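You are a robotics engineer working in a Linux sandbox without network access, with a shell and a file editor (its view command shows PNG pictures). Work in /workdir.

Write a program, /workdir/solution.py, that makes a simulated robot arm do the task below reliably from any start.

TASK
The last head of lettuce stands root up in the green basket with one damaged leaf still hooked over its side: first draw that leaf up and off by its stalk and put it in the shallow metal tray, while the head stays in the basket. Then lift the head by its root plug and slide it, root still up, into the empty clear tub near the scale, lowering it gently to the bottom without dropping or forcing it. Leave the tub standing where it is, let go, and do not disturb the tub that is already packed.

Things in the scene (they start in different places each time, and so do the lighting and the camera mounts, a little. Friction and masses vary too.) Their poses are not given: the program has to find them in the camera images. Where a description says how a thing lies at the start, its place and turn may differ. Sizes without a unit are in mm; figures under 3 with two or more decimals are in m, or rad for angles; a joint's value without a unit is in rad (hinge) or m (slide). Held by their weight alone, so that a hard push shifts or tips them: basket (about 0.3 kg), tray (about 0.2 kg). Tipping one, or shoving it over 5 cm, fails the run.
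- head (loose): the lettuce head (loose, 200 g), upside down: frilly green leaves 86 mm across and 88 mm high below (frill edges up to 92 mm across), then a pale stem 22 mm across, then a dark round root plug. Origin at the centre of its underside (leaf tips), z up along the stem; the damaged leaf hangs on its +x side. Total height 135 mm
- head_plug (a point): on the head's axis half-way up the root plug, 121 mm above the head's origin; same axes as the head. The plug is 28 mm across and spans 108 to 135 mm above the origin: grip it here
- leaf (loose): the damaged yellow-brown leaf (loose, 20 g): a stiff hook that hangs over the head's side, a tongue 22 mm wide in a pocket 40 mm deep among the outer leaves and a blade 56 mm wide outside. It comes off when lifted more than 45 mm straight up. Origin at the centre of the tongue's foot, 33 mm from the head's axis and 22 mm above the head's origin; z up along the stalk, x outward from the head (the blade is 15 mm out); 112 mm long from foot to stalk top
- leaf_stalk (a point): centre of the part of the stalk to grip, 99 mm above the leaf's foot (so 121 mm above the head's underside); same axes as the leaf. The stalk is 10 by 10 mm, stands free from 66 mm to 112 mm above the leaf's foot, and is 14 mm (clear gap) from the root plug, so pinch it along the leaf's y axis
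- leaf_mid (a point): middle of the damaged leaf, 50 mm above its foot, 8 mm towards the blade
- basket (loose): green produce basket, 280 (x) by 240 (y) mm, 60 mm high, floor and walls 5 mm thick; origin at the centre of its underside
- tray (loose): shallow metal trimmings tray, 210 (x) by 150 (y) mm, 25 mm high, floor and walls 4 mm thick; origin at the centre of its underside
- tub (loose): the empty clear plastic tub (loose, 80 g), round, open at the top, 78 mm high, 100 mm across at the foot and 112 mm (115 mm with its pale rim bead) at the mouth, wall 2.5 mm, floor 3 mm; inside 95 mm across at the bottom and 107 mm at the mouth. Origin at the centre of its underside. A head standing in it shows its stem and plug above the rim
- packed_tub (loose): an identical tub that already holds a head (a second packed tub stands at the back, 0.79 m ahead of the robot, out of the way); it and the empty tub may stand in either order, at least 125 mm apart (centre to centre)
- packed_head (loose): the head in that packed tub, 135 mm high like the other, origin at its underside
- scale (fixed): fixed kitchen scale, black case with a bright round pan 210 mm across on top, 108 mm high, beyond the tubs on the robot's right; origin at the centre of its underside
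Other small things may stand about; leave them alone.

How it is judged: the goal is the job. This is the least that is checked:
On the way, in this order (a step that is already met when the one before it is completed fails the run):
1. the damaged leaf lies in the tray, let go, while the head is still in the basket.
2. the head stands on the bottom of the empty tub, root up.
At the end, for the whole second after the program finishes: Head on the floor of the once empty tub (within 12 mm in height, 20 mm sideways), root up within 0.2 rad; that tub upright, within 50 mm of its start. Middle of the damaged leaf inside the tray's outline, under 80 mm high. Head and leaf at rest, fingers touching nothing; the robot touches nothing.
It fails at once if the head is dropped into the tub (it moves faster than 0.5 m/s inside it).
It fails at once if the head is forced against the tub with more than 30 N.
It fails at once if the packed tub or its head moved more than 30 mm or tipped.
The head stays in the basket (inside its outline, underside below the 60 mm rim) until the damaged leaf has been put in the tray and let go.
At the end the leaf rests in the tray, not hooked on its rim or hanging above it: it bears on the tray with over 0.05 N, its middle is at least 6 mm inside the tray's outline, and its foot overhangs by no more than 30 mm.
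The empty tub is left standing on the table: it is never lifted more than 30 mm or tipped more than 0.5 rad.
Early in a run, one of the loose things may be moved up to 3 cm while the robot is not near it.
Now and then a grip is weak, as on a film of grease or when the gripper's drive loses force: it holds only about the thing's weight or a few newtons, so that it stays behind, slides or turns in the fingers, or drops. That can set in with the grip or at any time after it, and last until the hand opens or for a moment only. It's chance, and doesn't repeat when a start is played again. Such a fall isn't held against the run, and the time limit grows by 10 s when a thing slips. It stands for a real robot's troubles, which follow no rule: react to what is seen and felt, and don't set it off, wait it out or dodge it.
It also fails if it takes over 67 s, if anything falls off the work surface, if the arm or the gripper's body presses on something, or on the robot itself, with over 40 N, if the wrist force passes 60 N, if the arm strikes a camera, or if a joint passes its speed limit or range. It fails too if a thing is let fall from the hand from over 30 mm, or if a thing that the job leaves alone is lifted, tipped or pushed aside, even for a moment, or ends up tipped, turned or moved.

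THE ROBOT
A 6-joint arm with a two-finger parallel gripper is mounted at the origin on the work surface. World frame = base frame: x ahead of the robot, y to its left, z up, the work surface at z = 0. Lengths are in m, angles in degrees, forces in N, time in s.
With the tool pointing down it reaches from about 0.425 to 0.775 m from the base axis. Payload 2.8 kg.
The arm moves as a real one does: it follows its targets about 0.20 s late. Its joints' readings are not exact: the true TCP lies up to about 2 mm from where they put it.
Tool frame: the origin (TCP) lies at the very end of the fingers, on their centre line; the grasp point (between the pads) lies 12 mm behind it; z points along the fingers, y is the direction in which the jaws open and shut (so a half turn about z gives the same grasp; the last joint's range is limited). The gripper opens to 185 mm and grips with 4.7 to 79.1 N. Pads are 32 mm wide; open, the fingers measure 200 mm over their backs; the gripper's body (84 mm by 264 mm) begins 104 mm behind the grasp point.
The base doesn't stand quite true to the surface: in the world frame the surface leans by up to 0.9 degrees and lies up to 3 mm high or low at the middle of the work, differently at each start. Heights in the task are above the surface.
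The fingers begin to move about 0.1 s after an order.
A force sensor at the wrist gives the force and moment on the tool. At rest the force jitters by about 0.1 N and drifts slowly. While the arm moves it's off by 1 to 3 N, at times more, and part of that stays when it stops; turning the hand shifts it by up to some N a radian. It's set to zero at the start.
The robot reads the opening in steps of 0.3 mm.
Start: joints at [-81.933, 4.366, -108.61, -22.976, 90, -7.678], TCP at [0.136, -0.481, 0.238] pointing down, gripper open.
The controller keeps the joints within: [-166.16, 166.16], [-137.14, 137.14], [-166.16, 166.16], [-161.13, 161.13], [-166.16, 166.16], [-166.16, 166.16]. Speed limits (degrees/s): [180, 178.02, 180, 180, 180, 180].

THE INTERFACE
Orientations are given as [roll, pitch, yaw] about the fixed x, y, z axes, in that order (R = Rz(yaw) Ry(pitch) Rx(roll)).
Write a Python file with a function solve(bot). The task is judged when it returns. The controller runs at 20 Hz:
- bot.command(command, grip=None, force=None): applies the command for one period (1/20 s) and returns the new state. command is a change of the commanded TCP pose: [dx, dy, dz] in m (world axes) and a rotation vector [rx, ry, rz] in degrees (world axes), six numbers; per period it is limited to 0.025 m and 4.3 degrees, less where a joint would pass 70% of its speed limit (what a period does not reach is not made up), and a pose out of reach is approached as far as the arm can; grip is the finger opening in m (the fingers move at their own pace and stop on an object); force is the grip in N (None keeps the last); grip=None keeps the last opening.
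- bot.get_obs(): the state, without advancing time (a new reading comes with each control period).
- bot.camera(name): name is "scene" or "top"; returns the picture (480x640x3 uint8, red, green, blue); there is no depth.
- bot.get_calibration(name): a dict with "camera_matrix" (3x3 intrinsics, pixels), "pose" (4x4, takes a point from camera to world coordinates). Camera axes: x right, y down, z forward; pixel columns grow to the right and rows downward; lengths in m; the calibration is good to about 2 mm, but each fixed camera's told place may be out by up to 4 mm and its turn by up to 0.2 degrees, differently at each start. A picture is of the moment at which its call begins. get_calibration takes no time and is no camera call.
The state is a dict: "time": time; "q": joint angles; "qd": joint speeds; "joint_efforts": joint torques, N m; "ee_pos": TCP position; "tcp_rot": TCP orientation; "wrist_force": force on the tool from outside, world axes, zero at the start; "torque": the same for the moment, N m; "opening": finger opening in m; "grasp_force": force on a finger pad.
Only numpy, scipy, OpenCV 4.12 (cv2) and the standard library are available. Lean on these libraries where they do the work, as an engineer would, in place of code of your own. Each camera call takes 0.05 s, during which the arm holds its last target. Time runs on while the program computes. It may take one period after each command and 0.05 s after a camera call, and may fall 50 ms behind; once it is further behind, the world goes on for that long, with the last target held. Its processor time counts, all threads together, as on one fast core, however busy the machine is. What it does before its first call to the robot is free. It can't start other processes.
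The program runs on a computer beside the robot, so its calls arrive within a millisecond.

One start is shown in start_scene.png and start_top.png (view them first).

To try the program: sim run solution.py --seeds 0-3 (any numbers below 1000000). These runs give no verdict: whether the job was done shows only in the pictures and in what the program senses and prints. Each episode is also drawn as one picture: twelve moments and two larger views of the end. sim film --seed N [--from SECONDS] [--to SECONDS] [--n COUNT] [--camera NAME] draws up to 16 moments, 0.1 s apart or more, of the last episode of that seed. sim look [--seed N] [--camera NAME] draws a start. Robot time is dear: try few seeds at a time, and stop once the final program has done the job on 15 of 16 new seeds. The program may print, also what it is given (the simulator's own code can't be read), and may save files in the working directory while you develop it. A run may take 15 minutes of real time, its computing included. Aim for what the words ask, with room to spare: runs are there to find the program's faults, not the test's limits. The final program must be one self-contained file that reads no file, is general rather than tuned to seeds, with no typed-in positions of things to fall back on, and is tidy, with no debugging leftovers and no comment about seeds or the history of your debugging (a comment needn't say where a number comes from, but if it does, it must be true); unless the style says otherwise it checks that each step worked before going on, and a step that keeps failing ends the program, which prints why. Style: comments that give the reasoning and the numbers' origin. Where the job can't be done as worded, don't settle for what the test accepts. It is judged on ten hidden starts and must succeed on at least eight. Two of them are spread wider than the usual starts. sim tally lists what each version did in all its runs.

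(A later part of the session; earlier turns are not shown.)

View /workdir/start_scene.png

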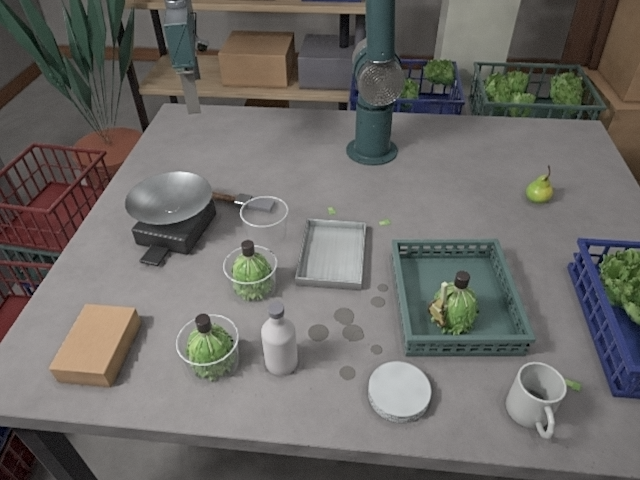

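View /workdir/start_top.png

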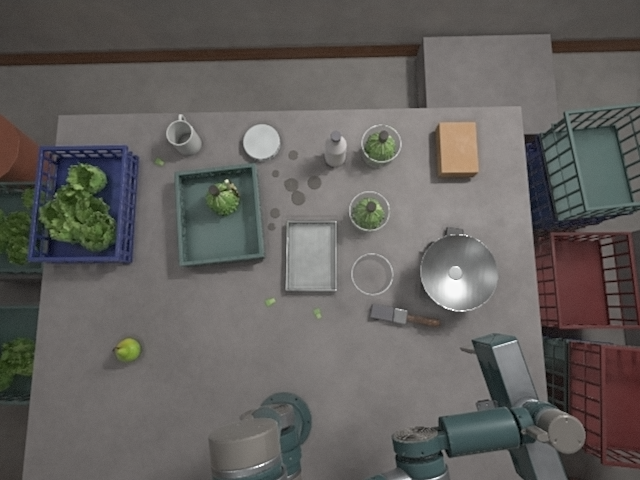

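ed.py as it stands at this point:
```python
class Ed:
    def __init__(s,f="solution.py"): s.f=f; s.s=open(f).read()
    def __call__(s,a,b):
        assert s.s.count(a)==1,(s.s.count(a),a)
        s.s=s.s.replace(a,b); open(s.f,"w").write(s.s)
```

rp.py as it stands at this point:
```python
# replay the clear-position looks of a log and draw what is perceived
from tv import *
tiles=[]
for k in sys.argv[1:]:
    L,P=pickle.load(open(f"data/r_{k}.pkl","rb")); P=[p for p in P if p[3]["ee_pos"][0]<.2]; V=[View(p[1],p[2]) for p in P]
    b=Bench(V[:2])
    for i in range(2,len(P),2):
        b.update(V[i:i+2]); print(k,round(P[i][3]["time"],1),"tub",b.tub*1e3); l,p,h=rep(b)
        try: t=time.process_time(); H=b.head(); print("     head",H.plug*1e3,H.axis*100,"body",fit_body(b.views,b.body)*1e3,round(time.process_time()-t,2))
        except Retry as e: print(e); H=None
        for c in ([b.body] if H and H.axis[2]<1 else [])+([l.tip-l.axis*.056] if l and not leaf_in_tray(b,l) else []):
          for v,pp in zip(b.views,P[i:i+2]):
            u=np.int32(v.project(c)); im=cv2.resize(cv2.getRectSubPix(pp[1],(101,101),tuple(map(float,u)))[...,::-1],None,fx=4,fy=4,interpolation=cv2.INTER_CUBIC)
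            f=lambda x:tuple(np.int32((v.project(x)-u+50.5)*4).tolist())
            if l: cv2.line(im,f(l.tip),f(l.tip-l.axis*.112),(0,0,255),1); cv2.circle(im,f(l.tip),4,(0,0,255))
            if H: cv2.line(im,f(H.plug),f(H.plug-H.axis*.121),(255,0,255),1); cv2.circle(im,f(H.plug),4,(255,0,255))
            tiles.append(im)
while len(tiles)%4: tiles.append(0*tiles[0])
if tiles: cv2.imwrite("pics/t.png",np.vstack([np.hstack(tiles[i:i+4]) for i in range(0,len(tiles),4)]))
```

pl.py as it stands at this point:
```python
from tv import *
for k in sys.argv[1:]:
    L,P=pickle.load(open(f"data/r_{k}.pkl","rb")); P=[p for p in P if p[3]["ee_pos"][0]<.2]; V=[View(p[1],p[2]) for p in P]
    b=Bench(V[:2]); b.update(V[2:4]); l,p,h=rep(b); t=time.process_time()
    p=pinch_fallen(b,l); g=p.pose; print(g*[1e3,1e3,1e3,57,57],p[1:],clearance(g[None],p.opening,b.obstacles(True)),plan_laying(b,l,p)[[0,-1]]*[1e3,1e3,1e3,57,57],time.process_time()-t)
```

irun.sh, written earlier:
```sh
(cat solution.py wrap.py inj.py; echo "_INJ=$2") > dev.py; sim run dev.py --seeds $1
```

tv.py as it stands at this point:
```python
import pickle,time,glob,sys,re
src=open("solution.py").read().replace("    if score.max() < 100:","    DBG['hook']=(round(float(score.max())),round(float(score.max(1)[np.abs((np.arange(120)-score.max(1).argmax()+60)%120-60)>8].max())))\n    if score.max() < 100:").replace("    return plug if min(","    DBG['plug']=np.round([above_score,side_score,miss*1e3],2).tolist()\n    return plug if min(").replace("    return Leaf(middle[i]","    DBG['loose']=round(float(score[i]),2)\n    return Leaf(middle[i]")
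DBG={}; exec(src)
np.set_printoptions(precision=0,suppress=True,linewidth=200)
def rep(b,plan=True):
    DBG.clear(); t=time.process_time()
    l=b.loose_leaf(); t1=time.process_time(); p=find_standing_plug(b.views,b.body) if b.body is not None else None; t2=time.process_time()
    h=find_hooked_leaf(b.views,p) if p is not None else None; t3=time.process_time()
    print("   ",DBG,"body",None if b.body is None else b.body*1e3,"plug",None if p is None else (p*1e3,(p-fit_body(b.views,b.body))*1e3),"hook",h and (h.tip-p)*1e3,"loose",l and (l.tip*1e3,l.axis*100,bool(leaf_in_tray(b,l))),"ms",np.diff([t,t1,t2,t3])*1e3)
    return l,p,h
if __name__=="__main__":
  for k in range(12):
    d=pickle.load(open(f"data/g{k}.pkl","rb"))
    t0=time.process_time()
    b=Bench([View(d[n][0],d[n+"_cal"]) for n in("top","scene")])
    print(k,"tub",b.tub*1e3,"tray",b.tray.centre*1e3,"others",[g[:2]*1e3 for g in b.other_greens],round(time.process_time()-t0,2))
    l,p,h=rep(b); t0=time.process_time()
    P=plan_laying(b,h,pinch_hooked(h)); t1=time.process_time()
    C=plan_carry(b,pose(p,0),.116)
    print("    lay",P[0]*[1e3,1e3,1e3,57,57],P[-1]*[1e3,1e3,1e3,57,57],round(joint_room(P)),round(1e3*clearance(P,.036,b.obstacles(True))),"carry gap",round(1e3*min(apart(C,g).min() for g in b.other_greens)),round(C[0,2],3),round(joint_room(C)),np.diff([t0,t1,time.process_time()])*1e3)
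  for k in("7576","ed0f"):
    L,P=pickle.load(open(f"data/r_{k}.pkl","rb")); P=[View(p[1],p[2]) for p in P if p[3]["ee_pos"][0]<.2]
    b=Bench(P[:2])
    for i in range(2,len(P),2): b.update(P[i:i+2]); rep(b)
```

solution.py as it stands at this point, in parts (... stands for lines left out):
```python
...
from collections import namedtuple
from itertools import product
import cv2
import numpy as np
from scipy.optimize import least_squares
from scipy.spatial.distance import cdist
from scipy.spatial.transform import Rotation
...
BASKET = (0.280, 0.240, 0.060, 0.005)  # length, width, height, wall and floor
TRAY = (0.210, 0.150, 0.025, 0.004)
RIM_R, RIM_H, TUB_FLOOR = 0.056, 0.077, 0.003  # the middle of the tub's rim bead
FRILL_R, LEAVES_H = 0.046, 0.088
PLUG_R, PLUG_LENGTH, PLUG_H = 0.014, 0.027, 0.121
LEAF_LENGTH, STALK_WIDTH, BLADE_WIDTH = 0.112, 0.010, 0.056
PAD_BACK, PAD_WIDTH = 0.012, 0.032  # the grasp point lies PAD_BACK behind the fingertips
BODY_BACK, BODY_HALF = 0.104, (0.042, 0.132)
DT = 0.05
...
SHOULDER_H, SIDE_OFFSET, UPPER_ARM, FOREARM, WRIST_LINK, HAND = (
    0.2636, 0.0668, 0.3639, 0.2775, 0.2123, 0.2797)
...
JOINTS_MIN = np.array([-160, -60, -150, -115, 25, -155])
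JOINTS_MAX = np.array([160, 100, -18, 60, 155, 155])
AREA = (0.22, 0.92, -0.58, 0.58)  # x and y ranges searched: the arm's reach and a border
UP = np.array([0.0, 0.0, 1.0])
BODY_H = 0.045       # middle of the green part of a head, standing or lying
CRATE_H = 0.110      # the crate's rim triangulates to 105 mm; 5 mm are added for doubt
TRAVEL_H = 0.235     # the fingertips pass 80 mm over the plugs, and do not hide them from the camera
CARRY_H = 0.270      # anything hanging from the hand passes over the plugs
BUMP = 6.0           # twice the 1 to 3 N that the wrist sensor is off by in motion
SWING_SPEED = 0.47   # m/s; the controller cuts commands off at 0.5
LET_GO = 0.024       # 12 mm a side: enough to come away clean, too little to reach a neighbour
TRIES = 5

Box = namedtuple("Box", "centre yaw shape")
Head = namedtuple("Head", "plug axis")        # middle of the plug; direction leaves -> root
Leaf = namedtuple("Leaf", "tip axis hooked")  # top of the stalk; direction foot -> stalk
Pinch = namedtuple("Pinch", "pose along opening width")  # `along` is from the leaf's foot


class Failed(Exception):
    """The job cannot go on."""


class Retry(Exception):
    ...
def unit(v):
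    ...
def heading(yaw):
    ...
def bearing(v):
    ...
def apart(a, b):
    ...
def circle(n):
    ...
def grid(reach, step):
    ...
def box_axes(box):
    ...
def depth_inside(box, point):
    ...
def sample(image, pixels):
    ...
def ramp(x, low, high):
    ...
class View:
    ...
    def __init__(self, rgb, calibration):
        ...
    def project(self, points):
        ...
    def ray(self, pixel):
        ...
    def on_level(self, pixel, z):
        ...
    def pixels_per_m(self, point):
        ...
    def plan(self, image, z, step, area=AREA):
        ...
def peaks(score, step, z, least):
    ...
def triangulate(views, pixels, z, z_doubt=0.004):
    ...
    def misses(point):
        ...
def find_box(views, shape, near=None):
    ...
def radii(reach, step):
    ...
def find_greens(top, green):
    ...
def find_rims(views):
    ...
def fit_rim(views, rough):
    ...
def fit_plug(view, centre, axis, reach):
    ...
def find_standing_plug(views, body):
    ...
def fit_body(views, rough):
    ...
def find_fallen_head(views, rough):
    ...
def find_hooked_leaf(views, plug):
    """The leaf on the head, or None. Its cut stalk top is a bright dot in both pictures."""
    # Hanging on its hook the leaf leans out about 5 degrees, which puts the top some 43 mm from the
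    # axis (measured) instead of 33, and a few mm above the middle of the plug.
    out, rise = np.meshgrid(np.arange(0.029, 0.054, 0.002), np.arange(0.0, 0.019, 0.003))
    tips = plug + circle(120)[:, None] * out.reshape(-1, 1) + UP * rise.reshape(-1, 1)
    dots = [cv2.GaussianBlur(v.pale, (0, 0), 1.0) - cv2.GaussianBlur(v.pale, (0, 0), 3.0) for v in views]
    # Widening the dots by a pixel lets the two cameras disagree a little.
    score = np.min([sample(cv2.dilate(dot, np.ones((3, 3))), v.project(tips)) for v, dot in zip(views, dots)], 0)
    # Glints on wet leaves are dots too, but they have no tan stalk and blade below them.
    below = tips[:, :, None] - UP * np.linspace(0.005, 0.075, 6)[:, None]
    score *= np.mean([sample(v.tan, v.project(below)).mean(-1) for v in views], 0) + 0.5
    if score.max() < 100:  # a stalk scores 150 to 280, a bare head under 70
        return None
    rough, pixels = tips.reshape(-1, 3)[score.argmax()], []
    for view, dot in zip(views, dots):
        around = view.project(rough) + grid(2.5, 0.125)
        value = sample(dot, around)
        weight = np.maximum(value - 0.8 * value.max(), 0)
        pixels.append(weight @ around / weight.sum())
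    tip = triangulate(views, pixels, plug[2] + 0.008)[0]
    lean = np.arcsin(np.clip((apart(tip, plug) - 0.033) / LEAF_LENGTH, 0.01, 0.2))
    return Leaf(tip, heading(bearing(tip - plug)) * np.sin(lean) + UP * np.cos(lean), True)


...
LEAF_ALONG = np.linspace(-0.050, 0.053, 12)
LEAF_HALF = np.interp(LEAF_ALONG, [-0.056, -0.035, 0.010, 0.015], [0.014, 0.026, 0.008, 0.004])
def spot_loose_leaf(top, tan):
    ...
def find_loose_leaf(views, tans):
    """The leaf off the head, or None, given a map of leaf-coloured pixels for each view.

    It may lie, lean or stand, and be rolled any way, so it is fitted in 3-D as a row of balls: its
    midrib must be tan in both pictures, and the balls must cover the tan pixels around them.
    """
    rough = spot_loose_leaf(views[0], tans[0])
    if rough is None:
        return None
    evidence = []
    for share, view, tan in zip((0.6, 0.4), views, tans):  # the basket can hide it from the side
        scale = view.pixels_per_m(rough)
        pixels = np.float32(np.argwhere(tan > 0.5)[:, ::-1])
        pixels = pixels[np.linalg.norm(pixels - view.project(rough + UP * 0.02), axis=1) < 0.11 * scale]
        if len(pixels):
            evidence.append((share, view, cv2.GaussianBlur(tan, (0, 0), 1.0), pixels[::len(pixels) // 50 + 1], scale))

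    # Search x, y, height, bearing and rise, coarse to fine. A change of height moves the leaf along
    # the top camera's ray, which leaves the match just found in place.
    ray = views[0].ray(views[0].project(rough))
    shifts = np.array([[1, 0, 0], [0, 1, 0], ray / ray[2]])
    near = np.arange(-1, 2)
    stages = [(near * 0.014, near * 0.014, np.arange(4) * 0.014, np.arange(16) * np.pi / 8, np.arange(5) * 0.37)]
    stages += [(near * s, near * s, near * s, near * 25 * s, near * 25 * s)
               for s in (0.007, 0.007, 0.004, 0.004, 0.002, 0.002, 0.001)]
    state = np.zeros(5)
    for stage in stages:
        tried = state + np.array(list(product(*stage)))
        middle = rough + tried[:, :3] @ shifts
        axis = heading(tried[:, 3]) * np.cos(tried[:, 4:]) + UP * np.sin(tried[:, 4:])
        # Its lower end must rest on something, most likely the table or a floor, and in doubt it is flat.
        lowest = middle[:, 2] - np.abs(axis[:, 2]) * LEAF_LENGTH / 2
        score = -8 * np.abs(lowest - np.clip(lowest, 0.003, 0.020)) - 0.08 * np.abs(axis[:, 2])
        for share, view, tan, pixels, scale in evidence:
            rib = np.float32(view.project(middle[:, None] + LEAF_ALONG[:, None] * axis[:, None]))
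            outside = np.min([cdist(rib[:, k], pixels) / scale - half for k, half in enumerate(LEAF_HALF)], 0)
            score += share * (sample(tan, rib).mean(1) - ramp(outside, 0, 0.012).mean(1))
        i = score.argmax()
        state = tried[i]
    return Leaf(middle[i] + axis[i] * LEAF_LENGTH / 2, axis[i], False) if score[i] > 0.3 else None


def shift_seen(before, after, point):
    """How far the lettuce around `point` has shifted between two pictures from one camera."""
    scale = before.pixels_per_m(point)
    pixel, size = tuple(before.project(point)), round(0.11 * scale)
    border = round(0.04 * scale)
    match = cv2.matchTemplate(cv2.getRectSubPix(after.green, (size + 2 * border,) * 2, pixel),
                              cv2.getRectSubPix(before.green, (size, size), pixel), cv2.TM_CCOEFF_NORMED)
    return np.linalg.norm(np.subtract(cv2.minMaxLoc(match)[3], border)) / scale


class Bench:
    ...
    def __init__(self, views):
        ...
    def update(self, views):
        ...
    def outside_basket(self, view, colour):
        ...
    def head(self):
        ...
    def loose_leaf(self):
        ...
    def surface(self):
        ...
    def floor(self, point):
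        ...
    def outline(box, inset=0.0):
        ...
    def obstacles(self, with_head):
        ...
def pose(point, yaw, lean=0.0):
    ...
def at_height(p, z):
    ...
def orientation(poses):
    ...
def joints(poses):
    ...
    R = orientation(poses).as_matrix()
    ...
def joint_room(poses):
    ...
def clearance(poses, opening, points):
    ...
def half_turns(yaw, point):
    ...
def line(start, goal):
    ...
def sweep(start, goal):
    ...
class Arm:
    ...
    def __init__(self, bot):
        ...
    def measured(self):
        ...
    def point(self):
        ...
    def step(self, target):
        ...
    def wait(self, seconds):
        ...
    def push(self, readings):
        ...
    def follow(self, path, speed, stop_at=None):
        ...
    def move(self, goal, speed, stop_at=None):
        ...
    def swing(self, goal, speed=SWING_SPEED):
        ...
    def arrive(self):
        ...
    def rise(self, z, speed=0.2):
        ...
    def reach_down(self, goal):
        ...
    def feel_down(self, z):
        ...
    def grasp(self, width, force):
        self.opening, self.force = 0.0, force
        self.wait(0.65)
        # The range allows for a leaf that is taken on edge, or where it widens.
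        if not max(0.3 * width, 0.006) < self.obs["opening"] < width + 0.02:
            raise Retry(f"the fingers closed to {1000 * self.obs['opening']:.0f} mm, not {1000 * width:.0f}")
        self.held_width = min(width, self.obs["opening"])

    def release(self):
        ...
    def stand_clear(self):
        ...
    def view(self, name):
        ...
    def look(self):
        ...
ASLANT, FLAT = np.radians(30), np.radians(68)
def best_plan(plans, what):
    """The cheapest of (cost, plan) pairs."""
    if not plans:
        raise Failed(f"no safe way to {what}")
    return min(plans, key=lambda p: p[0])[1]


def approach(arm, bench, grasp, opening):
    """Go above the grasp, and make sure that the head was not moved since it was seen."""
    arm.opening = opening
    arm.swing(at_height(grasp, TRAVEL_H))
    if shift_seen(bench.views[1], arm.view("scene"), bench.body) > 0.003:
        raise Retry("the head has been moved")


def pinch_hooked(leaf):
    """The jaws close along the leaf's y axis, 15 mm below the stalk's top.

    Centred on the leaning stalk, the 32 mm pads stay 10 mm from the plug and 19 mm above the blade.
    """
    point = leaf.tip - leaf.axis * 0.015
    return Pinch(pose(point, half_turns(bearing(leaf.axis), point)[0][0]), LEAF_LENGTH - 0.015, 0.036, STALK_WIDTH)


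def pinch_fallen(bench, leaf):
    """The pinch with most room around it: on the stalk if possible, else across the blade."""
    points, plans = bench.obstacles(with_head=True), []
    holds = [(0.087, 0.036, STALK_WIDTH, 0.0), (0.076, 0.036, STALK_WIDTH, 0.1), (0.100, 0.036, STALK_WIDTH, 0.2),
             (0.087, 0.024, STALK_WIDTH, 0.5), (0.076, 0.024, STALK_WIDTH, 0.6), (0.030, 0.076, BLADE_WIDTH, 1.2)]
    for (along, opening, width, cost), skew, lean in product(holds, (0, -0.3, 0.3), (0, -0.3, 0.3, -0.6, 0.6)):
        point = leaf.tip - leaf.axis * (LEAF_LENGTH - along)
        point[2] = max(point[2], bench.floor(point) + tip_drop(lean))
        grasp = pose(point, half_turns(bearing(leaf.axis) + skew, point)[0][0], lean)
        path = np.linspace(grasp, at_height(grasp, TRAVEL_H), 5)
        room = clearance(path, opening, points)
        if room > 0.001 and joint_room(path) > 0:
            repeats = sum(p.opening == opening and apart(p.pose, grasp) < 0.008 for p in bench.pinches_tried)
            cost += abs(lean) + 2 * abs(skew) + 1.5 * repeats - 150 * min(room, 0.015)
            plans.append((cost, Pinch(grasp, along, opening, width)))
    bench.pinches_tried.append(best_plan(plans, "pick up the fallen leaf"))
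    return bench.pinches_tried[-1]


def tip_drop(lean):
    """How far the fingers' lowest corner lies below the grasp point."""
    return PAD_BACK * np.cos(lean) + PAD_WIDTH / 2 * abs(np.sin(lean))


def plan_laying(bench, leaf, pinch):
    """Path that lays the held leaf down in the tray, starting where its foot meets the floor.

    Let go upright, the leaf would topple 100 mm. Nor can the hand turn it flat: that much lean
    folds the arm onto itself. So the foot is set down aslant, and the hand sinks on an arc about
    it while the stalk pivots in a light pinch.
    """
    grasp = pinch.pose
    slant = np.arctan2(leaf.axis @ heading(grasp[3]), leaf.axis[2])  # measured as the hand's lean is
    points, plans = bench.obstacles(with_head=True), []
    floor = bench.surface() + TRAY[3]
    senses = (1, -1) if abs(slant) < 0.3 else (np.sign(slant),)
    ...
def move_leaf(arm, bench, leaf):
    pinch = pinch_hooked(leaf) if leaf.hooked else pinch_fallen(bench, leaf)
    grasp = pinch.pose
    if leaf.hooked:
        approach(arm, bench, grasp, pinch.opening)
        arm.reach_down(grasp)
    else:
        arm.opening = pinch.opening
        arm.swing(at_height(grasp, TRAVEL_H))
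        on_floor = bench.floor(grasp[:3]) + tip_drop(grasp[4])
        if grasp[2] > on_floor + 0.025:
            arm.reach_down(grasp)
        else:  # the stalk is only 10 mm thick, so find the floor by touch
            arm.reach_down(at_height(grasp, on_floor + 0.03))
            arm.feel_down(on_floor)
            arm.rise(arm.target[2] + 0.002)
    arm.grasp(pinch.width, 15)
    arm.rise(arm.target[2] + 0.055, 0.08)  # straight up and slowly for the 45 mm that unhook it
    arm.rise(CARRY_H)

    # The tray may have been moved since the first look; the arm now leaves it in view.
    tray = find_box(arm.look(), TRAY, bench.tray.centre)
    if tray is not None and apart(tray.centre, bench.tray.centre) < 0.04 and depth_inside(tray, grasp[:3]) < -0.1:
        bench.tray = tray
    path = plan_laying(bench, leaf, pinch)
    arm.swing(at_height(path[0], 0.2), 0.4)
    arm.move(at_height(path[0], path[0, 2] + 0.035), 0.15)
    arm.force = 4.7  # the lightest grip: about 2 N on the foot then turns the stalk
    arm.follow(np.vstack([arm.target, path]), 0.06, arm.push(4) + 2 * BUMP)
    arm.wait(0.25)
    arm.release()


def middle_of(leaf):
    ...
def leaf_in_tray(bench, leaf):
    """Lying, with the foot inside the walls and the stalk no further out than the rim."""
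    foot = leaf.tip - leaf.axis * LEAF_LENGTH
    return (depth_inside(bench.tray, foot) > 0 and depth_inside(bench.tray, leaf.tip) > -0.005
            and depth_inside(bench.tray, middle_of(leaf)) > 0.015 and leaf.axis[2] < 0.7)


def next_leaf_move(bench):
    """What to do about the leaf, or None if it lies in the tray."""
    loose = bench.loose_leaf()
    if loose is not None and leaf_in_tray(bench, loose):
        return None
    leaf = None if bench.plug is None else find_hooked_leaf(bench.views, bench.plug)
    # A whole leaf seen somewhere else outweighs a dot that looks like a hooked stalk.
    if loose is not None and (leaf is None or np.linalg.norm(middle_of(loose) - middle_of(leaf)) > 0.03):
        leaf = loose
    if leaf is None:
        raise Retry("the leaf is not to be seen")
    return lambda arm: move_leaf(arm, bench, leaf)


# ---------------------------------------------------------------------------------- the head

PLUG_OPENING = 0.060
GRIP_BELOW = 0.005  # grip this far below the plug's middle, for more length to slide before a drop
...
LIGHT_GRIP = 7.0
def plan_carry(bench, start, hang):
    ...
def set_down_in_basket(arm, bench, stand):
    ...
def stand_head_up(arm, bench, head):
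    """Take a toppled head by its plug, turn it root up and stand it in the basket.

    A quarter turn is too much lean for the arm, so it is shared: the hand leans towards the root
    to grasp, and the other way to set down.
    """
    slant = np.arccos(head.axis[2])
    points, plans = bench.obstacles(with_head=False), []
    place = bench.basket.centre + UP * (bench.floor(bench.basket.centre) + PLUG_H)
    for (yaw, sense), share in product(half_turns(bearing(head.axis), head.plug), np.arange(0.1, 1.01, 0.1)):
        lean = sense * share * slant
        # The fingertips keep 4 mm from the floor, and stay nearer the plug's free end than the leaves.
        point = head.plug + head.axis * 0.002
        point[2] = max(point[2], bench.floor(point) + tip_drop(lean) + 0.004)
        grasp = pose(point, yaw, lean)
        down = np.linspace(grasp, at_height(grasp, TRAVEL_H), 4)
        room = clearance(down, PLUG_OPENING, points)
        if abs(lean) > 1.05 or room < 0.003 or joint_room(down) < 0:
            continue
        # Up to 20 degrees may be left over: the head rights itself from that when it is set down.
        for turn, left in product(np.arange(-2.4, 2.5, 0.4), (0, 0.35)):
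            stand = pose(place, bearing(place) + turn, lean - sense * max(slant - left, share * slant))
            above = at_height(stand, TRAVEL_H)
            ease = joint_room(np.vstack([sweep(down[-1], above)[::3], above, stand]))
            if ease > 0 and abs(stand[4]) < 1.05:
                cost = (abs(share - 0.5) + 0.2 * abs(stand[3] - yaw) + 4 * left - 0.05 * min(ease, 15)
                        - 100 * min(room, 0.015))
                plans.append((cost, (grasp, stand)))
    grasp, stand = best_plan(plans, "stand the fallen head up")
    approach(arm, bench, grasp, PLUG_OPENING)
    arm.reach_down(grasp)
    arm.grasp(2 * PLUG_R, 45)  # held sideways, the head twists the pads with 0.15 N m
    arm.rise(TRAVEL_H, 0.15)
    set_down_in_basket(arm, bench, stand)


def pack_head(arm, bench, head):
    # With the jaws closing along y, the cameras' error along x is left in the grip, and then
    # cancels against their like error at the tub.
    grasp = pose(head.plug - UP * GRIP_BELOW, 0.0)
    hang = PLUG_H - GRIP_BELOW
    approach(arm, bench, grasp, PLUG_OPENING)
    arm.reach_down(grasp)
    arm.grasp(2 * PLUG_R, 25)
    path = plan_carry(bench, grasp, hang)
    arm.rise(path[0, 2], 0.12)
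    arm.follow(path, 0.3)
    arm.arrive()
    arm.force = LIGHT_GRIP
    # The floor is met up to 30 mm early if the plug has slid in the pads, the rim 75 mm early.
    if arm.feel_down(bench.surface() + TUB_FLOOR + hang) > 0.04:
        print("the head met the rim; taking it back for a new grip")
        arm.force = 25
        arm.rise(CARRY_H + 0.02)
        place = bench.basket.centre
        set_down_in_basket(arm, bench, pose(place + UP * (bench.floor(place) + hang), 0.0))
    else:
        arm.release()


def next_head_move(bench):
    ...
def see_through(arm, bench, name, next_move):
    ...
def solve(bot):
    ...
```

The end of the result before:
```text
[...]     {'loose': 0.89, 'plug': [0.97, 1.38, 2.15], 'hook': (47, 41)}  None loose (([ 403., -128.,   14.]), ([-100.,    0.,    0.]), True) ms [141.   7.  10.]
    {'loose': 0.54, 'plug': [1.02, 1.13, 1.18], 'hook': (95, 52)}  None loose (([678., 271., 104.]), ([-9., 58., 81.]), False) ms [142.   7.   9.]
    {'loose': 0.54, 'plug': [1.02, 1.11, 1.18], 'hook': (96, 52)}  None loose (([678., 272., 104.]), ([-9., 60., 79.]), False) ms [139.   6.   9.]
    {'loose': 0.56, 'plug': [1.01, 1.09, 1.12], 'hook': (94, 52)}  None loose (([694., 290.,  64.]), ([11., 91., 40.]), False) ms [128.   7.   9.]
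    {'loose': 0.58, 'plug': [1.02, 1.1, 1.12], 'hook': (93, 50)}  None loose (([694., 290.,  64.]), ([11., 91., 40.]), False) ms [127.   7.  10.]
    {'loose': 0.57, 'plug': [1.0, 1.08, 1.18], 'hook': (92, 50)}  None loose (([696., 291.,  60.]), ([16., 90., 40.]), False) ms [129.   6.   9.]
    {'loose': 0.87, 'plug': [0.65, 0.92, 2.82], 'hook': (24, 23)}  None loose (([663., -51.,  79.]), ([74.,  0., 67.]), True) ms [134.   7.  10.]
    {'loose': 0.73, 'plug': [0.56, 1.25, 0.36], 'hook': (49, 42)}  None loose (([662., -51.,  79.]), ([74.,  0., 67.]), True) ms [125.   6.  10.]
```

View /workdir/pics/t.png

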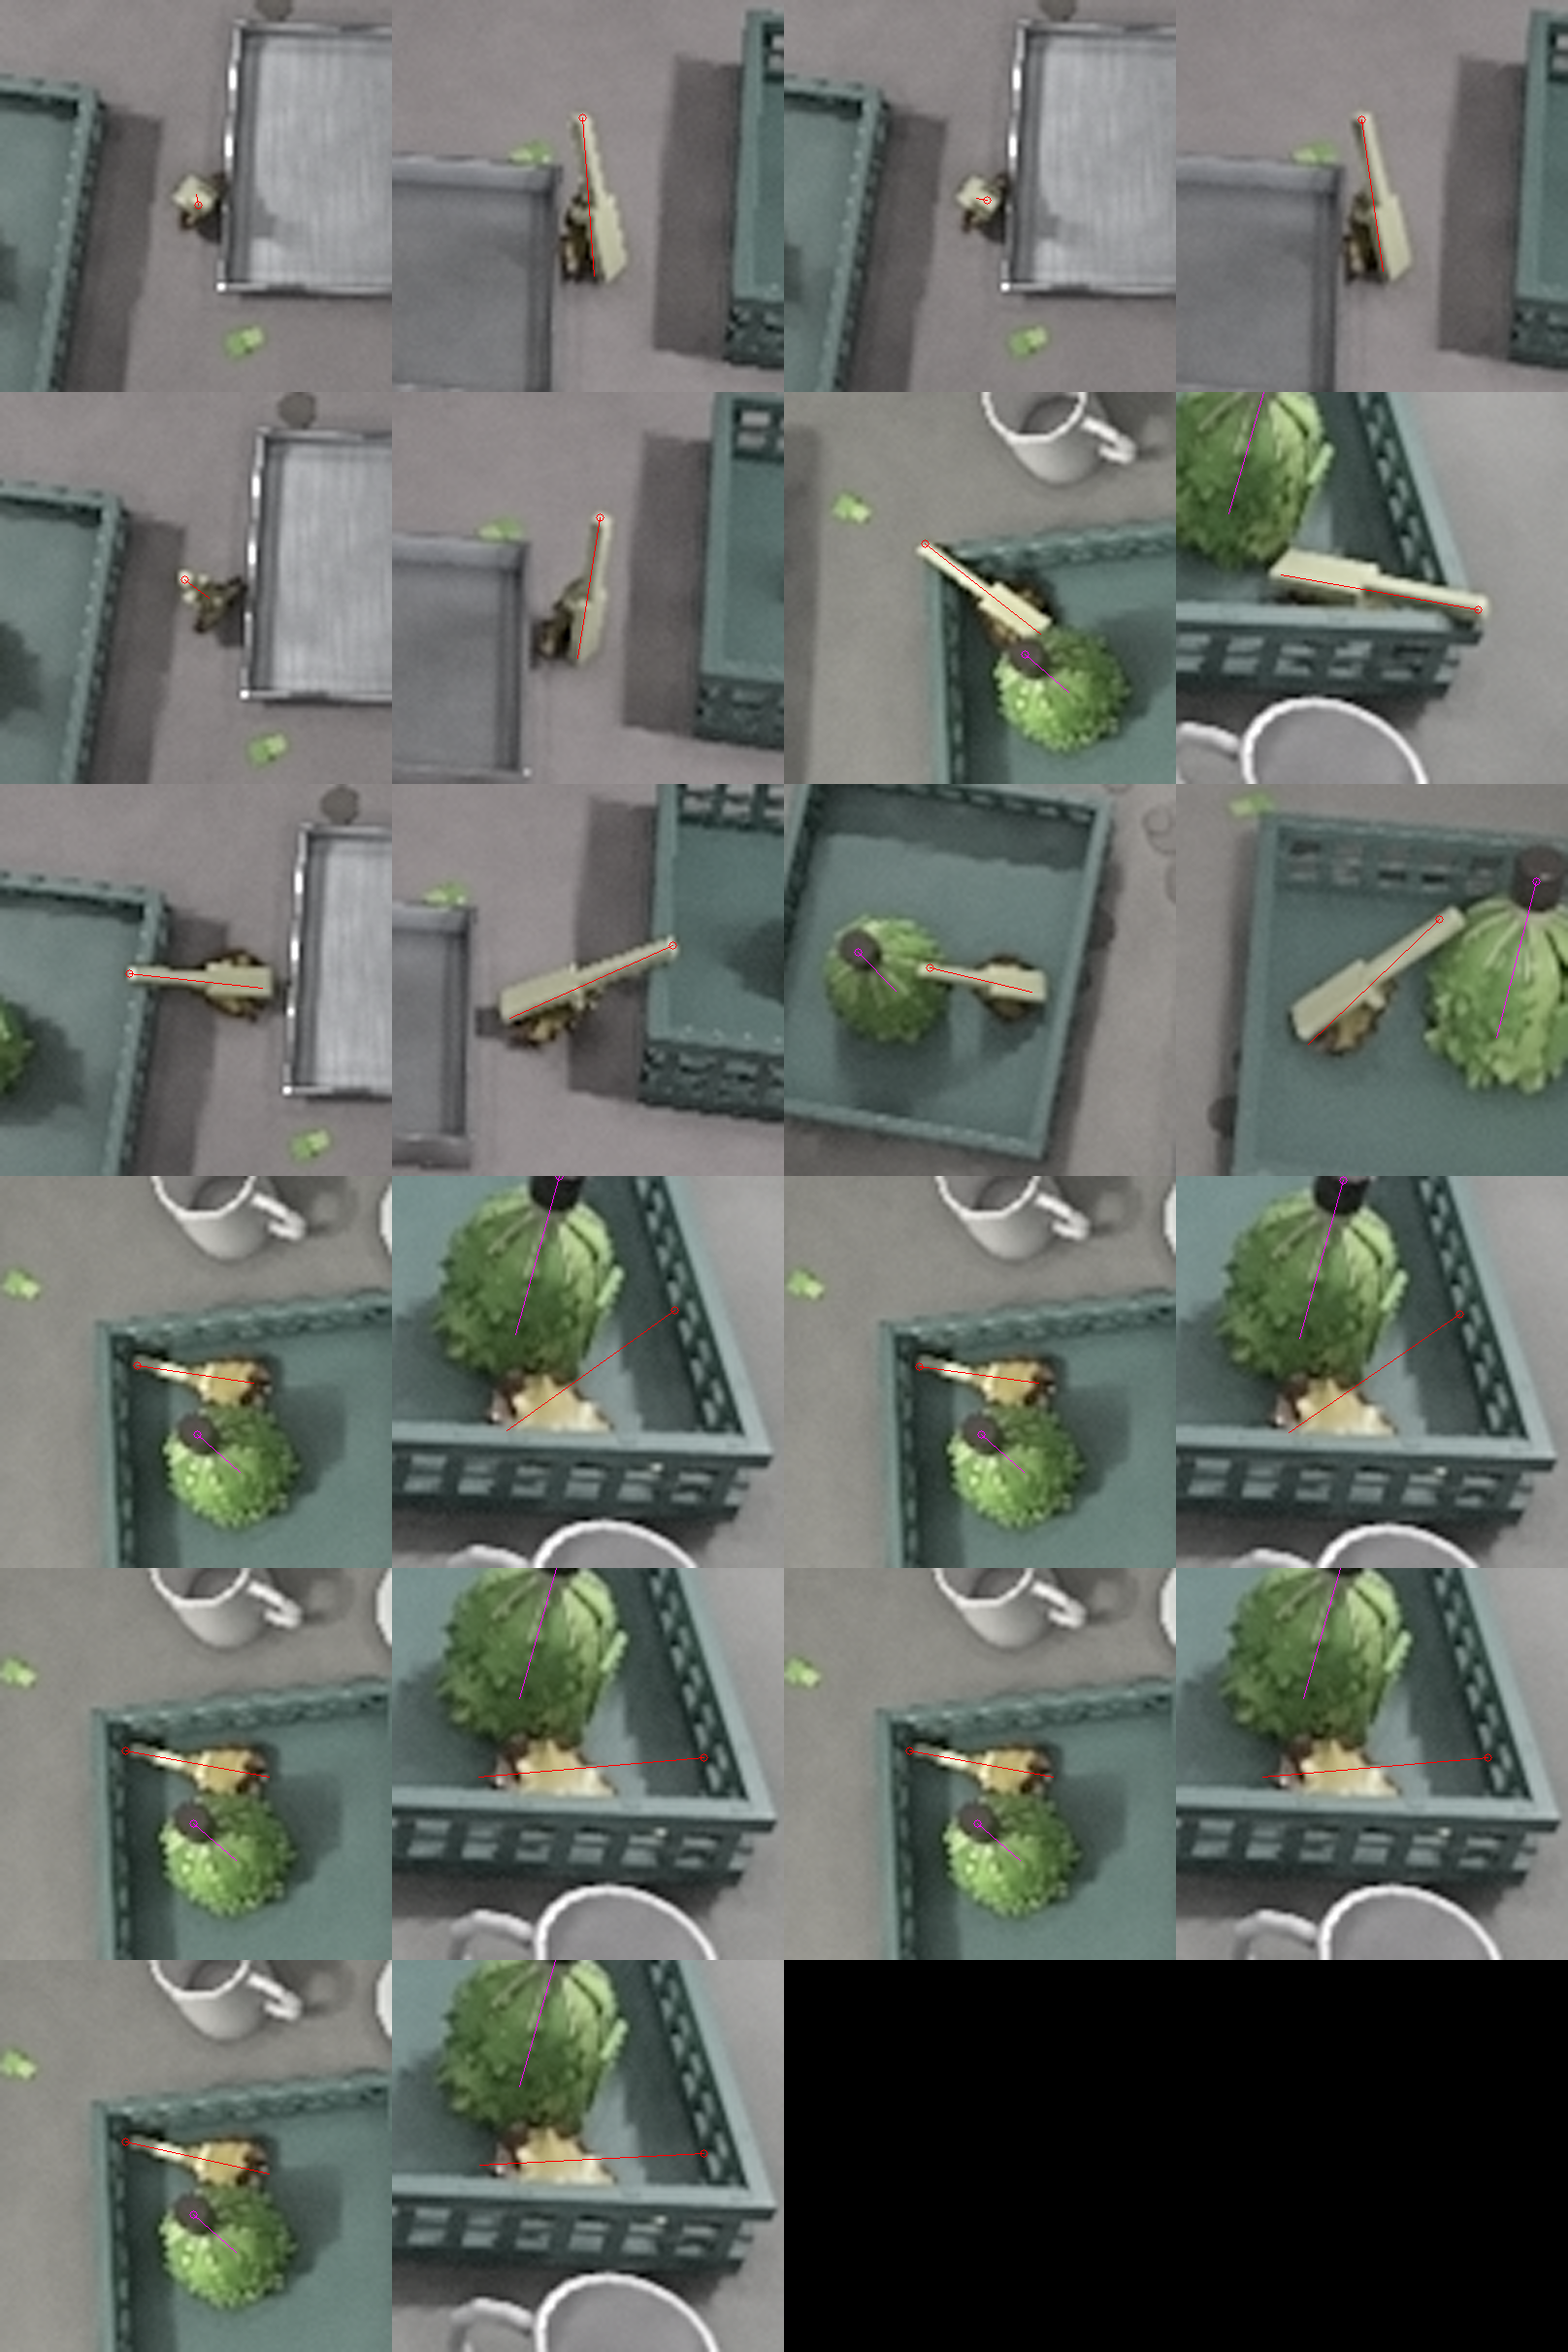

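```bash
cd /workdir; python3 - <<'E'
from ed import Ed
R=Ed()
s=R.s
a=s.index("    # Search x, y, height, bearing"); b=s.index("def shift_seen")
R(s[a:b],'''    # A change of height moves the leaf along the top camera's ray, which keeps the match from above.
    ray = views[0].ray(views[0].project(rough))
    shifts = np.array([[1, 0, 0], [0, 1, 0], ray / ray[2]])

    def search(*choices):
        """Best (score, leaf) over x, y, height, bearing and rise, from coarse choices to fine."""
        tried = np.array(list(product(*choices)))
        for step in (0.007, 0.007, 0.004, 0.004, 0.002, 0.002, 0.001, 0):
            middle = rough + tried[:, :3] @ shifts
            axis = heading(tried[:, 3]) * np.cos(tried[:, 4:]) + UP * np.sin(tried[:, 4:])
            # Its lower end must rest on a floor, and without clear evidence it lies flat.
            lowest = middle[:, 2] - np.abs(axis[:, 2]) * LEAF_LENGTH / 2
            score = -8 * np.abs(lowest - np.clip(lowest, 0.003, 0.020)) - 0.17 * ramp(np.abs(axis[:, 2]), 0, 0.5)
            for share, view, tan, pixels, scale in evidence:
                rib = view.project(middle[:, None] + LEAF_ALONG[:, None] * axis[:, None])
                outside = np.min([cdist(rib[:, k], pixels) / scale - h for k, h in enumerate(LEAF_HALF)], 0)
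                score += share * (sample(tan, rib).mean(1) - ramp(outside, 0, 0.012).mean(1))
            i = score.argmax()
            tried = tried[i] + np.array(list(product((-1, 0, 1), repeat=5))) * step * [1, 1, 1, 25, 25]
        return score[i], Leaf(middle[i] + axis[i] * LEAF_LENGTH / 2, axis[i], False)

    aside, bearings = (-0.012, 0, 0.012), np.arange(24) * np.pi / 12
    score, leaf = max(search(aside, aside, (0, 0.012), bearings, (0,)),
                      search(aside, aside, (0.012, 0.026, 0.040), bearings[::2], (0.5, 0.85, 1.2, 1.5)),
                      key=lambda found: found[0])
    return leaf if score > 0.25 else None  # a leaf in plain sight scores 0.7 to 0.9, half hidden 0.5


''')
R('''"""The leaf on the head, or None. Its cut stalk top is a bright dot in both pictures."""''','''"""The likeliest leaf on the head, and its score. The stalk's cut top is a bright dot in both pictures."""''')
R('''    if score.max() < 100:  # a stalk scores 150 to 280, a bare head under 70
        return None
''','')
R("UP * np.cos(lean), True)","UP * np.cos(lean), True), score.max()")
R("        weight = np.maximum(value - 0.8 * value.max(), 0)\n","        weight = np.maximum(value - 0.8 * value.max(), 1e-6)\n")
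s=R.s
a=s.index("    leaf = None if bench.plug is None"); b=s.index("    if leaf is None:\n        raise Retry(\"the leaf is not")
R(s[a:b],'''    leaf = loose
    if bench.plug is not None:
        # A hooked stalk scores 160 to 260, glints and a fallen stalk under 100. A middling score is
        # believed unless a whole leaf is seen somewhere else.
        hooked, score = find_hooked_leaf(bench.views, bench.plug)
        elsewhere = loose is not None and np.linalg.norm(middle_of(loose) - middle_of(hooked)) > 0.035
        if score > (130 if elsewhere else 70):
            leaf = hooked
''')
R("and leaf.axis[2] < 0.7)","and leaf.axis[2] < 0.8)")
s=R.s
a=s.index("def pinch_fallen"); b=s.index("def tip_drop")
R(s[a:b],'''def pinch_fallen(bench, leaf):
    """The pinch with most room around it: on the stalk if possible, else across the blade."""
    points, plans = bench.obstacles(with_head=True), []
    # Distance from the foot, opening, width of the leaf there, and reluctance.
    holds = [(0.087, 0.036, STALK_WIDTH, 0.0), (0.076, 0.036, STALK_WIDTH, 0.1), (0.100, 0.036, STALK_WIDTH, 0.2),
             (0.087, 0.024, STALK_WIDTH, 0.5), (0.076, 0.024, STALK_WIDTH, 0.6), (0.030, 0.076, BLADE_WIDTH, 1.2)]
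    skews = (0, -0.8, 0.8, np.pi / 2) if leaf.axis[2] > 0.9 else (0, -0.3, 0.3)  # standing, it turns freely
    for (along, opening, width, cost), skew, lean in product(holds, skews, (0, -0.3, 0.3, -0.6, 0.6)):
        point = leaf.tip - leaf.axis * (LEAF_LENGTH - along)
        # The stalk is only 10 mm thick. Where it rests on a floor or a rim, the fingertips go down
        # until they feel that.
        support = bench.floor(point)
        for box in (bench.basket, bench.tray):
            rim = bench.surface() + box.shape[2]
            if abs(depth_inside(box, point) - box.shape[3]) < PAD_WIDTH / 2 and point[2] > rim - 0.004:
                support = rim
        feel = point[2] < support + 0.035
        if feel:
            point[2] = support + tip_drop(lean)
        grasp = pose(point, half_turns(bearing(leaf.axis) + skew, point)[0][0], lean)
        path = np.linspace(at_height(grasp, grasp[2] + 0.002), at_height(grasp, TRAVEL_H), 5)
        room = clearance(path, opening, points)
        if room > 0.001 and joint_room(path) > 0:
            repeats = sum(p.opening == opening and apart(p.pose, grasp) < 0.008 for p in bench.pinches_tried)
            cost += abs(lean) + min(2 * abs(skew), 0.6) + 1.5 * repeats - 150 * min(room, 0.015)
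            plans.append((cost, Pinch(grasp, along, opening, width, feel)))
    bench.pinches_tried.append(best_plan(plans, "pick up the fallen leaf"))
    return bench.pinches_tried[-1]


''')
R('"pose along opening width")','"pose along opening width feel")')
R('''    return Pinch(pose(point, half_turns(bearing(leaf.axis), point)[0][0]), LEAF_LENGTH - 0.015, 0.036, STALK_WIDTH)''',
'''    yaw = half_turns(bearing(leaf.axis), point)[0][0]
    return Pinch(pose(point, yaw), LEAF_LENGTH - 0.015, 0.036, STALK_WIDTH, feel=False)''')
s=R.s
a=s.index("    if leaf.hooked:\n        approach"); b=s.index("    arm.grasp(pinch.width")
R(s[a:b],'''    approach(arm, bench, grasp, pinch.opening, check_head=leaf.hooked)
    if pinch.feel:
        arm.reach_down(at_height(grasp, grasp[2] + 0.025))
        arm.feel_down(grasp[2])
        arm.rise(arm.target[2] + 0.0015)
    else:
        arm.reach_down(grasp)
''')
R("def approach(arm, bench, grasp, opening):","def approach(arm, bench, grasp, opening, check_head):")
R("    if shift_seen(","    if check_head and shift_seen(")
R('''    approach(arm, bench, grasp, PLUG_OPENING)
    arm.reach_down(grasp)
    arm.grasp(2 * PLUG_R, 45)''','''    approach(arm, bench, grasp, PLUG_OPENING, check_head=False)
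    arm.reach_down(grasp)
    arm.grasp(2 * PLUG_R, 45)''')
R("    approach(arm, bench, grasp, PLUG_OPENING)\n","    approach(arm, bench, grasp, PLUG_OPENING, check_head=True)\n")
R('''        self.opening, self.force = 0.0, force
        self.wait(0.65)
''','''        self.opening, self.force = 0.0, force
        self.wait(0.65)
        if self.obs["opening"] > 0.006 and self.obs["grasp_force"] < 0.8 * force:
            print(f"the pads press with {self.obs['grasp_force']:.0f} N, not {force}; gripping again")
            self.release()
            self.opening = 0.0
            self.wait(0.65)
''')
t=Ed("tv.py")
t('''.replace("    if score.max() < 100:",''','''.replace("NOPE",''')
t('''.replace("    return Leaf(middle[i]","    DBG['loose']=round(float(score[i]),2)\\n    return Leaf(middle[i]")''','''.replace("    return leaf if score","    DBG['loose']=round(float(score),2)\\n    return leaf if score")''')
t("h=find_hooked_leaf(b.views,p) if p is not None else None;","h,sc=find_hooked_leaf(b.views,p) if p is not None else (None,0); DBG['hk']=round(float(sc)); h=h if sc>100 else None;")
E
python3 tv.py | sed 's/array//g' | grep loose | sed 's/body.*hook//' ; python3 rp.py 5360 f852 6775 5994 1b3b 356c 0978 8e38| sed 's/array//g' | grep loose | sed 's/body.*hook//'; python3 pl.py f4e9 6775 5994 f852 5360 1b3b 2>&1| grep -v loose
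```

```text
    {'loose': 0.58, 'plug': [1.07, 0.89, 5.0], 'hk': 164}  [34. 26. 11.] loose (([662., 118., 129.]), ([-22., -10.,  97.]), False) ms [148.   7.  13.]
    {'loose': 0.32, 'plug': [1.08, 1.09, 4.24], 'hk': 181}  [41. -3.  7.] loose (([585., 267., 129.]), ([-24.,  -5.,  97.]), False) ms [131.   6.  12.]
    {'loose': 0.24, 'plug': [0.73, 1.3, 2.54], 'hk': 207}  [ 17. -40.   9.] loose None ms [134.   6.  12.]
    {'loose': 0.46, 'plug': [0.95, 1.52, 2.02], 'hk': 173}  [ 31. -30.   8.] loose (([394., 248., 132.]), ([  3.,  -6., 100.]), False) ms [136.   6.  12.]
    {'loose': 0.27, 'plug': [0.75, 0.96, 2.84], 'hk': 202}  [ 29. -35.   9.] loose (([576., 247., 126.]), ([-19., -25.,  95.]), False) ms [137.   7.  12.]
    {'loose': 0.47, 'plug': [0.86, 0.94, 0.88], 'hk': 216}  [ 17. -40.  10.] loose (([609., 174., 132.]), ([-11.,  -5.,  99.]), False) ms [132.   6.  11.]
    {'loose': 0.42, 'plug': [0.61, 0.7, 0.49], 'hk': 177}  [ 38. -18.   8.] loose (([615., 115., 133.]), ([ -5.,  -1., 100.]), False) ms [130.   7.  11.]
    {'loose': 0.62, 'plug': [1.03, 1.27, 1.71], 'hk': 187}  [33. 27. 10.] loose (([577., 212., 133.]), ([ -4.,  -3., 100.]), False) ms [138.   7.  12.]
    {'loose': 0.51, 'plug': [0.83, 0.88, 0.5], 'hk': 240}  [ 40. -11.   6.] loose (([541., 230., 130.]), ([-12., -12.,  99.]), False) ms [128.   7.  12.]
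    {'loose': 0.61, 'plug': [1.41, 1.19, 1.84], 'hk': 256}  [18. 37.  8.] loose (([637., 254., 132.]), ([ -5.,  -5., 100.]), False) ms [131.   7.  13.]
    {'loose': 0.68, 'plug': [0.91, 0.83, 2.32], 'hk': 175}  [31. 30.  9.] loose (([642., 149., 132.]), ([  0.,  -0., 100.]), False) ms [138.   7.  12.]
    {'loose': 0.43, 'plug': [1.18, 1.14, 2.84], 'hk': 238}  [ 21. -38.   7.] loose (([592., 235., 131.]), ([-11.,  -4.,  99.]), False) ms [142.   7.  12.]
    {'loose': 0.72, 'plug': [1.18, 0.96, 2.64], 'hk': 38}  None loose (([ 484., -125.,   14.]), ([100., -10.,   0.]), True) ms [137.   7.  13.]
    {'loose': 0.75, 'plug': [1.06, 1.42, 3.34], 'hk': 46}  None loose (([ 486., -125.,   16.]), ([100., -10.,   0.]), True) ms [156.   7.  13.]
    {'loose': 0.72, 'plug': [0.66, 0.83, 2.82], 'hk': 26}  None loose (([563., -44.,  15.]), ([-100.,   -5.,    0.]), True) ms [145.   6.  12.]
    {'loose': 0.81, 'plug': [0.67, 1.31, 2.56], 'hk': 37}  None loose (([436.,  67., 112.]), ([-20., -18.,  96.]), False) ms [137.   7.  13.]
    {'loose': 0.82, 'plug': [0.68, 1.31, 2.8], 'hk': 38}  None loose (([438.,  65., 112.]), ([-16., -21.,  96.]), False) ms [136.   6.  12.]
    {'loose': 0.78, 'plug': [0.67, 1.32, 2.92], 'hk': 36}  None loose (([461.,  96., 115.]), ([  2.,   2., 100.]), False) ms [136.   6.  13.]
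    {'loose': 0.9, 'plug': [0.69, 1.28, 2.82], 'hk': 37}  None loose (([524., -14.,  10.]), ([100.,   0.,   0.]), True) ms [156.   7.  13.]
    {'loose': 0.91, 'plug': [0.64, 1.18, 3.19], 'hk': 36}  None loose (([523., -12.,   8.]), ([100.,   2.,   0.]), True) ms [142.   6.  11.]
    {'loose': 0.92, 'plug': [0.9, 1.29, 3.44], 'hk': 37}  None loose (([524., -15.,  11.]), ([100.,  -2.,   0.]), True) ms [145.   7.  13.]
    {'loose': 0.65, 'plug': [1.17, 1.15, 1.82], 'hk': 96}  None loose (([726., 312.,  78.]), ([55., 64., 54.]), False) ms [142.   7.  12.]
    {'loose': 0.73, 'plug': [0.69, 1.32, 2.6], 'hk': 37}  None loose (([465., 173.,  79.]), ([ 0., 76., 64.]), False) ms [137.   7.  13.]
    {'loose': 0.6, 'plug': [0.86, 1.12, 2.14], 'hk': 33}  None loose (([540., 134., 100.]), ([-9., 53., 84.]), False) ms [125.   6.  11.]
    {'loose': 0.88, 'plug': [0.83, 1.08, 1.93], 'hk': 24}  None loose (([ 402., -128.,   15.]), ([-100.,   -2.,    0.]), True) ms [130.   7.  12.]
    {'loose': 0.89, 'plug': [0.97, 1.38, 2.15], 'hk': 47}  None loose (([ 403., -128.,   14.]), ([-100.,    0.,    0.]), True) ms [138.   7.  12.]
    {'loose': 0.61, 'plug': [1.02, 1.13, 1.18], 'hk': 95}  None loose (([706., 299.,  20.]), ([ 26.,  96., -12.]), False) ms [133.   7.  12.]
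    {'loose': 0.61, 'plug': [1.02, 1.11, 1.18], 'hk': 96}  None loose (([704., 299.,  20.]), ([ 23.,  96., -12.]), False) ms [145.   6.  12.]
    {'loose': 0.6, 'plug': [1.01, 1.09, 1.12], 'hk': 94}  None loose (([706., 299.,  20.]), ([ 26.,  96., -12.]), False) ms [136.   7.  14.]
    {'loose': 0.62, 'plug': [1.02, 1.1, 1.12], 'hk': 93}  None loose (([706., 299.,  20.]), ([ 26.,  96., -12.]), False) ms [141.   7.  13.]
    {'loose': 0.61, 'plug': [1.0, 1.08, 1.18], 'hk': 92}  None loose (([705., 300.,  20.]), ([ 26.,  96., -10.]), False) ms [140.   7.  13.]
    {'loose': 0.76, 'plug': [0.65, 0.92, 2.82], 'hk': 24}  None loose (([685., -45.,  20.]), ([100.,   5.,   0.]), True) ms [143.   6.  12.]
    {'loose': 0.64, 'plug': [0.56, 1.25, 0.36], 'hk': 49}  None loose (([687., -46.,  20.]), ([100.,   5.,   0.]), True) ms [144.   7.  13.]
    {'loose': 0.89, 'plug': [0.62, 0.67, 0.64], 'hk': 20}  None loose (([ 590., -127.,   18.]), ([100.,   5.,   0.]), True) ms [132.   7.  12.]
    {'loose': 0.87, 'plug': [-0.33, -0.19, 10.04], 'hk': 0}  None loose (([ 590., -127.,   18.]), ([100.,   7.,   0.]), True) ms [141.   7.   0.]
    {'loose': 0.89, 'plug': [0.67, 0.72, 1.06], 'hk': 37}  None loose (([ 590., -127.,   18.]), ([100.,   7.,   0.]), True) ms [145.   8.  12.]
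    {'loose': 0.77, 'plug': [0.66, 1.01, 1.41], 'hk': 48}  None loose (([ 592., -127.,   19.]), ([100.,   5.,   0.]), True) ms [151.   8.  14.]
    {'loose': 0.82, 'plug': [0.99, 0.9, 0.91], 'hk': 33}  None loose (([580.,  30.,  13.]), ([100.,   7.,   0.]), True) ms [144.   7.  13.]
    {'loose': 0.83, 'plug': [0.75, 1.07, 3.34], 'hk': 17}  None loose (([580.,  31.,  12.]), ([100.,  10.,   0.]), True) ms [131.   7.  12.]
    {'loose': 0.89, 'plug': [0.77, 1.02, 2.15], 'hk': 69}  None loose (([580.,  31.,  12.]), ([100.,   7.,   0.]), True) ms [139.   7.  13.]
Traceback (most recent call last):
  File "/workdir/pl.py", line 5, in <module>
    p=pinch_fallen(b,l); g=p.pose; print(g*[1e3,1e3,1e3,57,57],p[1:],clearance(g[None],p.opening,b.obstacles(True)),plan_laying(b,l,p)[[0,-1]]*[1e3,1e3,1e3,57,57],time.process_time()-t)
  File "<string>", line 774, in pinch_fallen
  File "<string>", line 726, in best_plan
tv.Failed: no safe way to pick up the fallen leaf
```

```bash
cd /workdir; python3 - <<'E'
from ed import Ed
R=Ed()
R('''    for (along, opening, width, cost), skew, lean in product(holds, skews, (0, -0.3, 0.3, -0.6, 0.6)):
        point = leaf.tip - leaf.axis * (LEAF_LENGTH - along)
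''','''    leans, asides = (0, -0.3, 0.3, -0.6, 0.6), (0, -0.005, 0.005)
    for (along, opening, width, cost), skew, lean, aside in product(holds, skews, leans, asides):
        yaw = half_turns(bearing(leaf.axis) + skew, leaf.tip)[0][0]
        point = leaf.tip - leaf.axis * (LEAF_LENGTH - along) + aside * heading(yaw + np.pi / 2)
''')
R("grasp = pose(point, half_turns(bearing(leaf.axis) + skew, point)[0][0], lean)","grasp = pose(point, yaw, lean)")
R("+ 1.5 * repeats - 150","+ 130 * abs(aside) + 1.5 * repeats - 150")
R("    points, plans = bench.obstacles(with_head=True), []\n    # Distance","    points, plans = bench.obstacles(with_head=True), []\n    points = points[apart(points, leaf.tip) < 0.3]\n    # Distance")
E
for k in f4e9 6775 5994 f852 5360 1b3b; do python3 pl.py $k 2>&1| grep -v loose | tail -2; done; wc -l solution.py
```

```text
[694. 272.  19.  70.   0.] (0.076, 0.024, 0.01, np.True_) 0.0025973626622241173 [[544. -47.  23.   3.   0.]
 [544. -47.  23.   3.   0.]] 0.14719385000000007
[465. 111.  12.  90.   0.] (0.03, 0.076, 0.056, np.True_) 0.03212297841176427 [[444. -16.  24.   0.   0.]
 [449. -16.  21.   0.   0.]] 0.15636552999999997
[542. 121.  79. 100. -17.] (0.087, 0.036, 0.01, np.False_) 0.00962684613291278 [[ 479. -140.   78.   90.  -17.]
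 [ 479. -106.   37.   90.   -0.]] 0.12196704999999985
[713. 296.  74.  49.   0.] (0.087, 0.036, 0.01, np.True_) 0.0 [[541. -48.  53.   3.   0.]
 [549. -47.  39.   3.   0.]] 0.16364809000000013
[441.  72.  88.  41.   0.] (0.087, 0.036, 0.01, np.False_) 0.05054220035162059 [[464. -16.  80.   0.  45.]
 [502. -16.  37.   0.   0.]] 0.20274437
[692. 266.  19.  75.   0.] (0.076, 0.024, 0.01, np.True_) 0.006482425099966889 [[544. -47.  23.   3.   0.]
 [544. -47.  23.   3.   0.]] 0.12155388999999994
1016 solution.py
```

```bash
cd /workdir; grep -c . solution.py; grep -o "^def [a-z_]*" solution.py | sort | uniq -d; sh irun.sh 9 "[(.01,2.1)]"; sh irun.sh 10 "[(.01,2.85)]"; sh irun.sh 11 "[(.028,2.25)]"
```

```text
836
seed 9: ran (62.95 s, 1.35 s of it while the program computed)
  peaks (forces smoothed over 0.04 s; joint_speed as a share of its limit): {'wrist_N': 9.58, 'joint_speed': 0.31}
  printed:
    injected 0.01 2.1
    leaf into tray: it slipped out of the fingers (8.3 s)
    leaf into tray: the fingers closed to 0 mm, not 10 (20.3 s)
    leaf into tray: done at 45.5 s
    head into tub: done at 61.4 s
    LOG 88c5
seed 9 drawn, picture: /workdir/pics/film_31_9.png
1 run
seed 10: ran (28.54 s, 0.69 s of it while the program computed)
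  peaks (forces smoothed over 0.04 s; joint_speed as a share of its limit): {'wrist_N': 7.22, 'joint_speed': 0.31}
  printed:
    injected 0.01 2.85
    leaf into tray: it slipped out of the fingers (8.8 s)
    leaf into tray: done at 11.5 s
    head into tub: done at 27.0 s
    LOG 41a5
seed 10 drawn, picture: /workdir/pics/film_32_10.png
1 run
seed 11: ran (45.77 s, 0.77 s of it while the program computed)
  peaks (forces smoothed over 0.04 s; joint_speed as a share of its limit): {'wrist_N': 14.29, 'joint_speed': 0.5}
  printed:
    leaf into tray: done at 15.8 s
    the pads press with 12 N, not 25; gripping again
    injected 0.028 2.25
    head into tub: it slipped out of the fingers (24.3 s)
    head into tub: done at 44.2 s
    LOG ad0f
seed 11 drawn, picture: /workdir/pics/film_33_11.png
1 run
```

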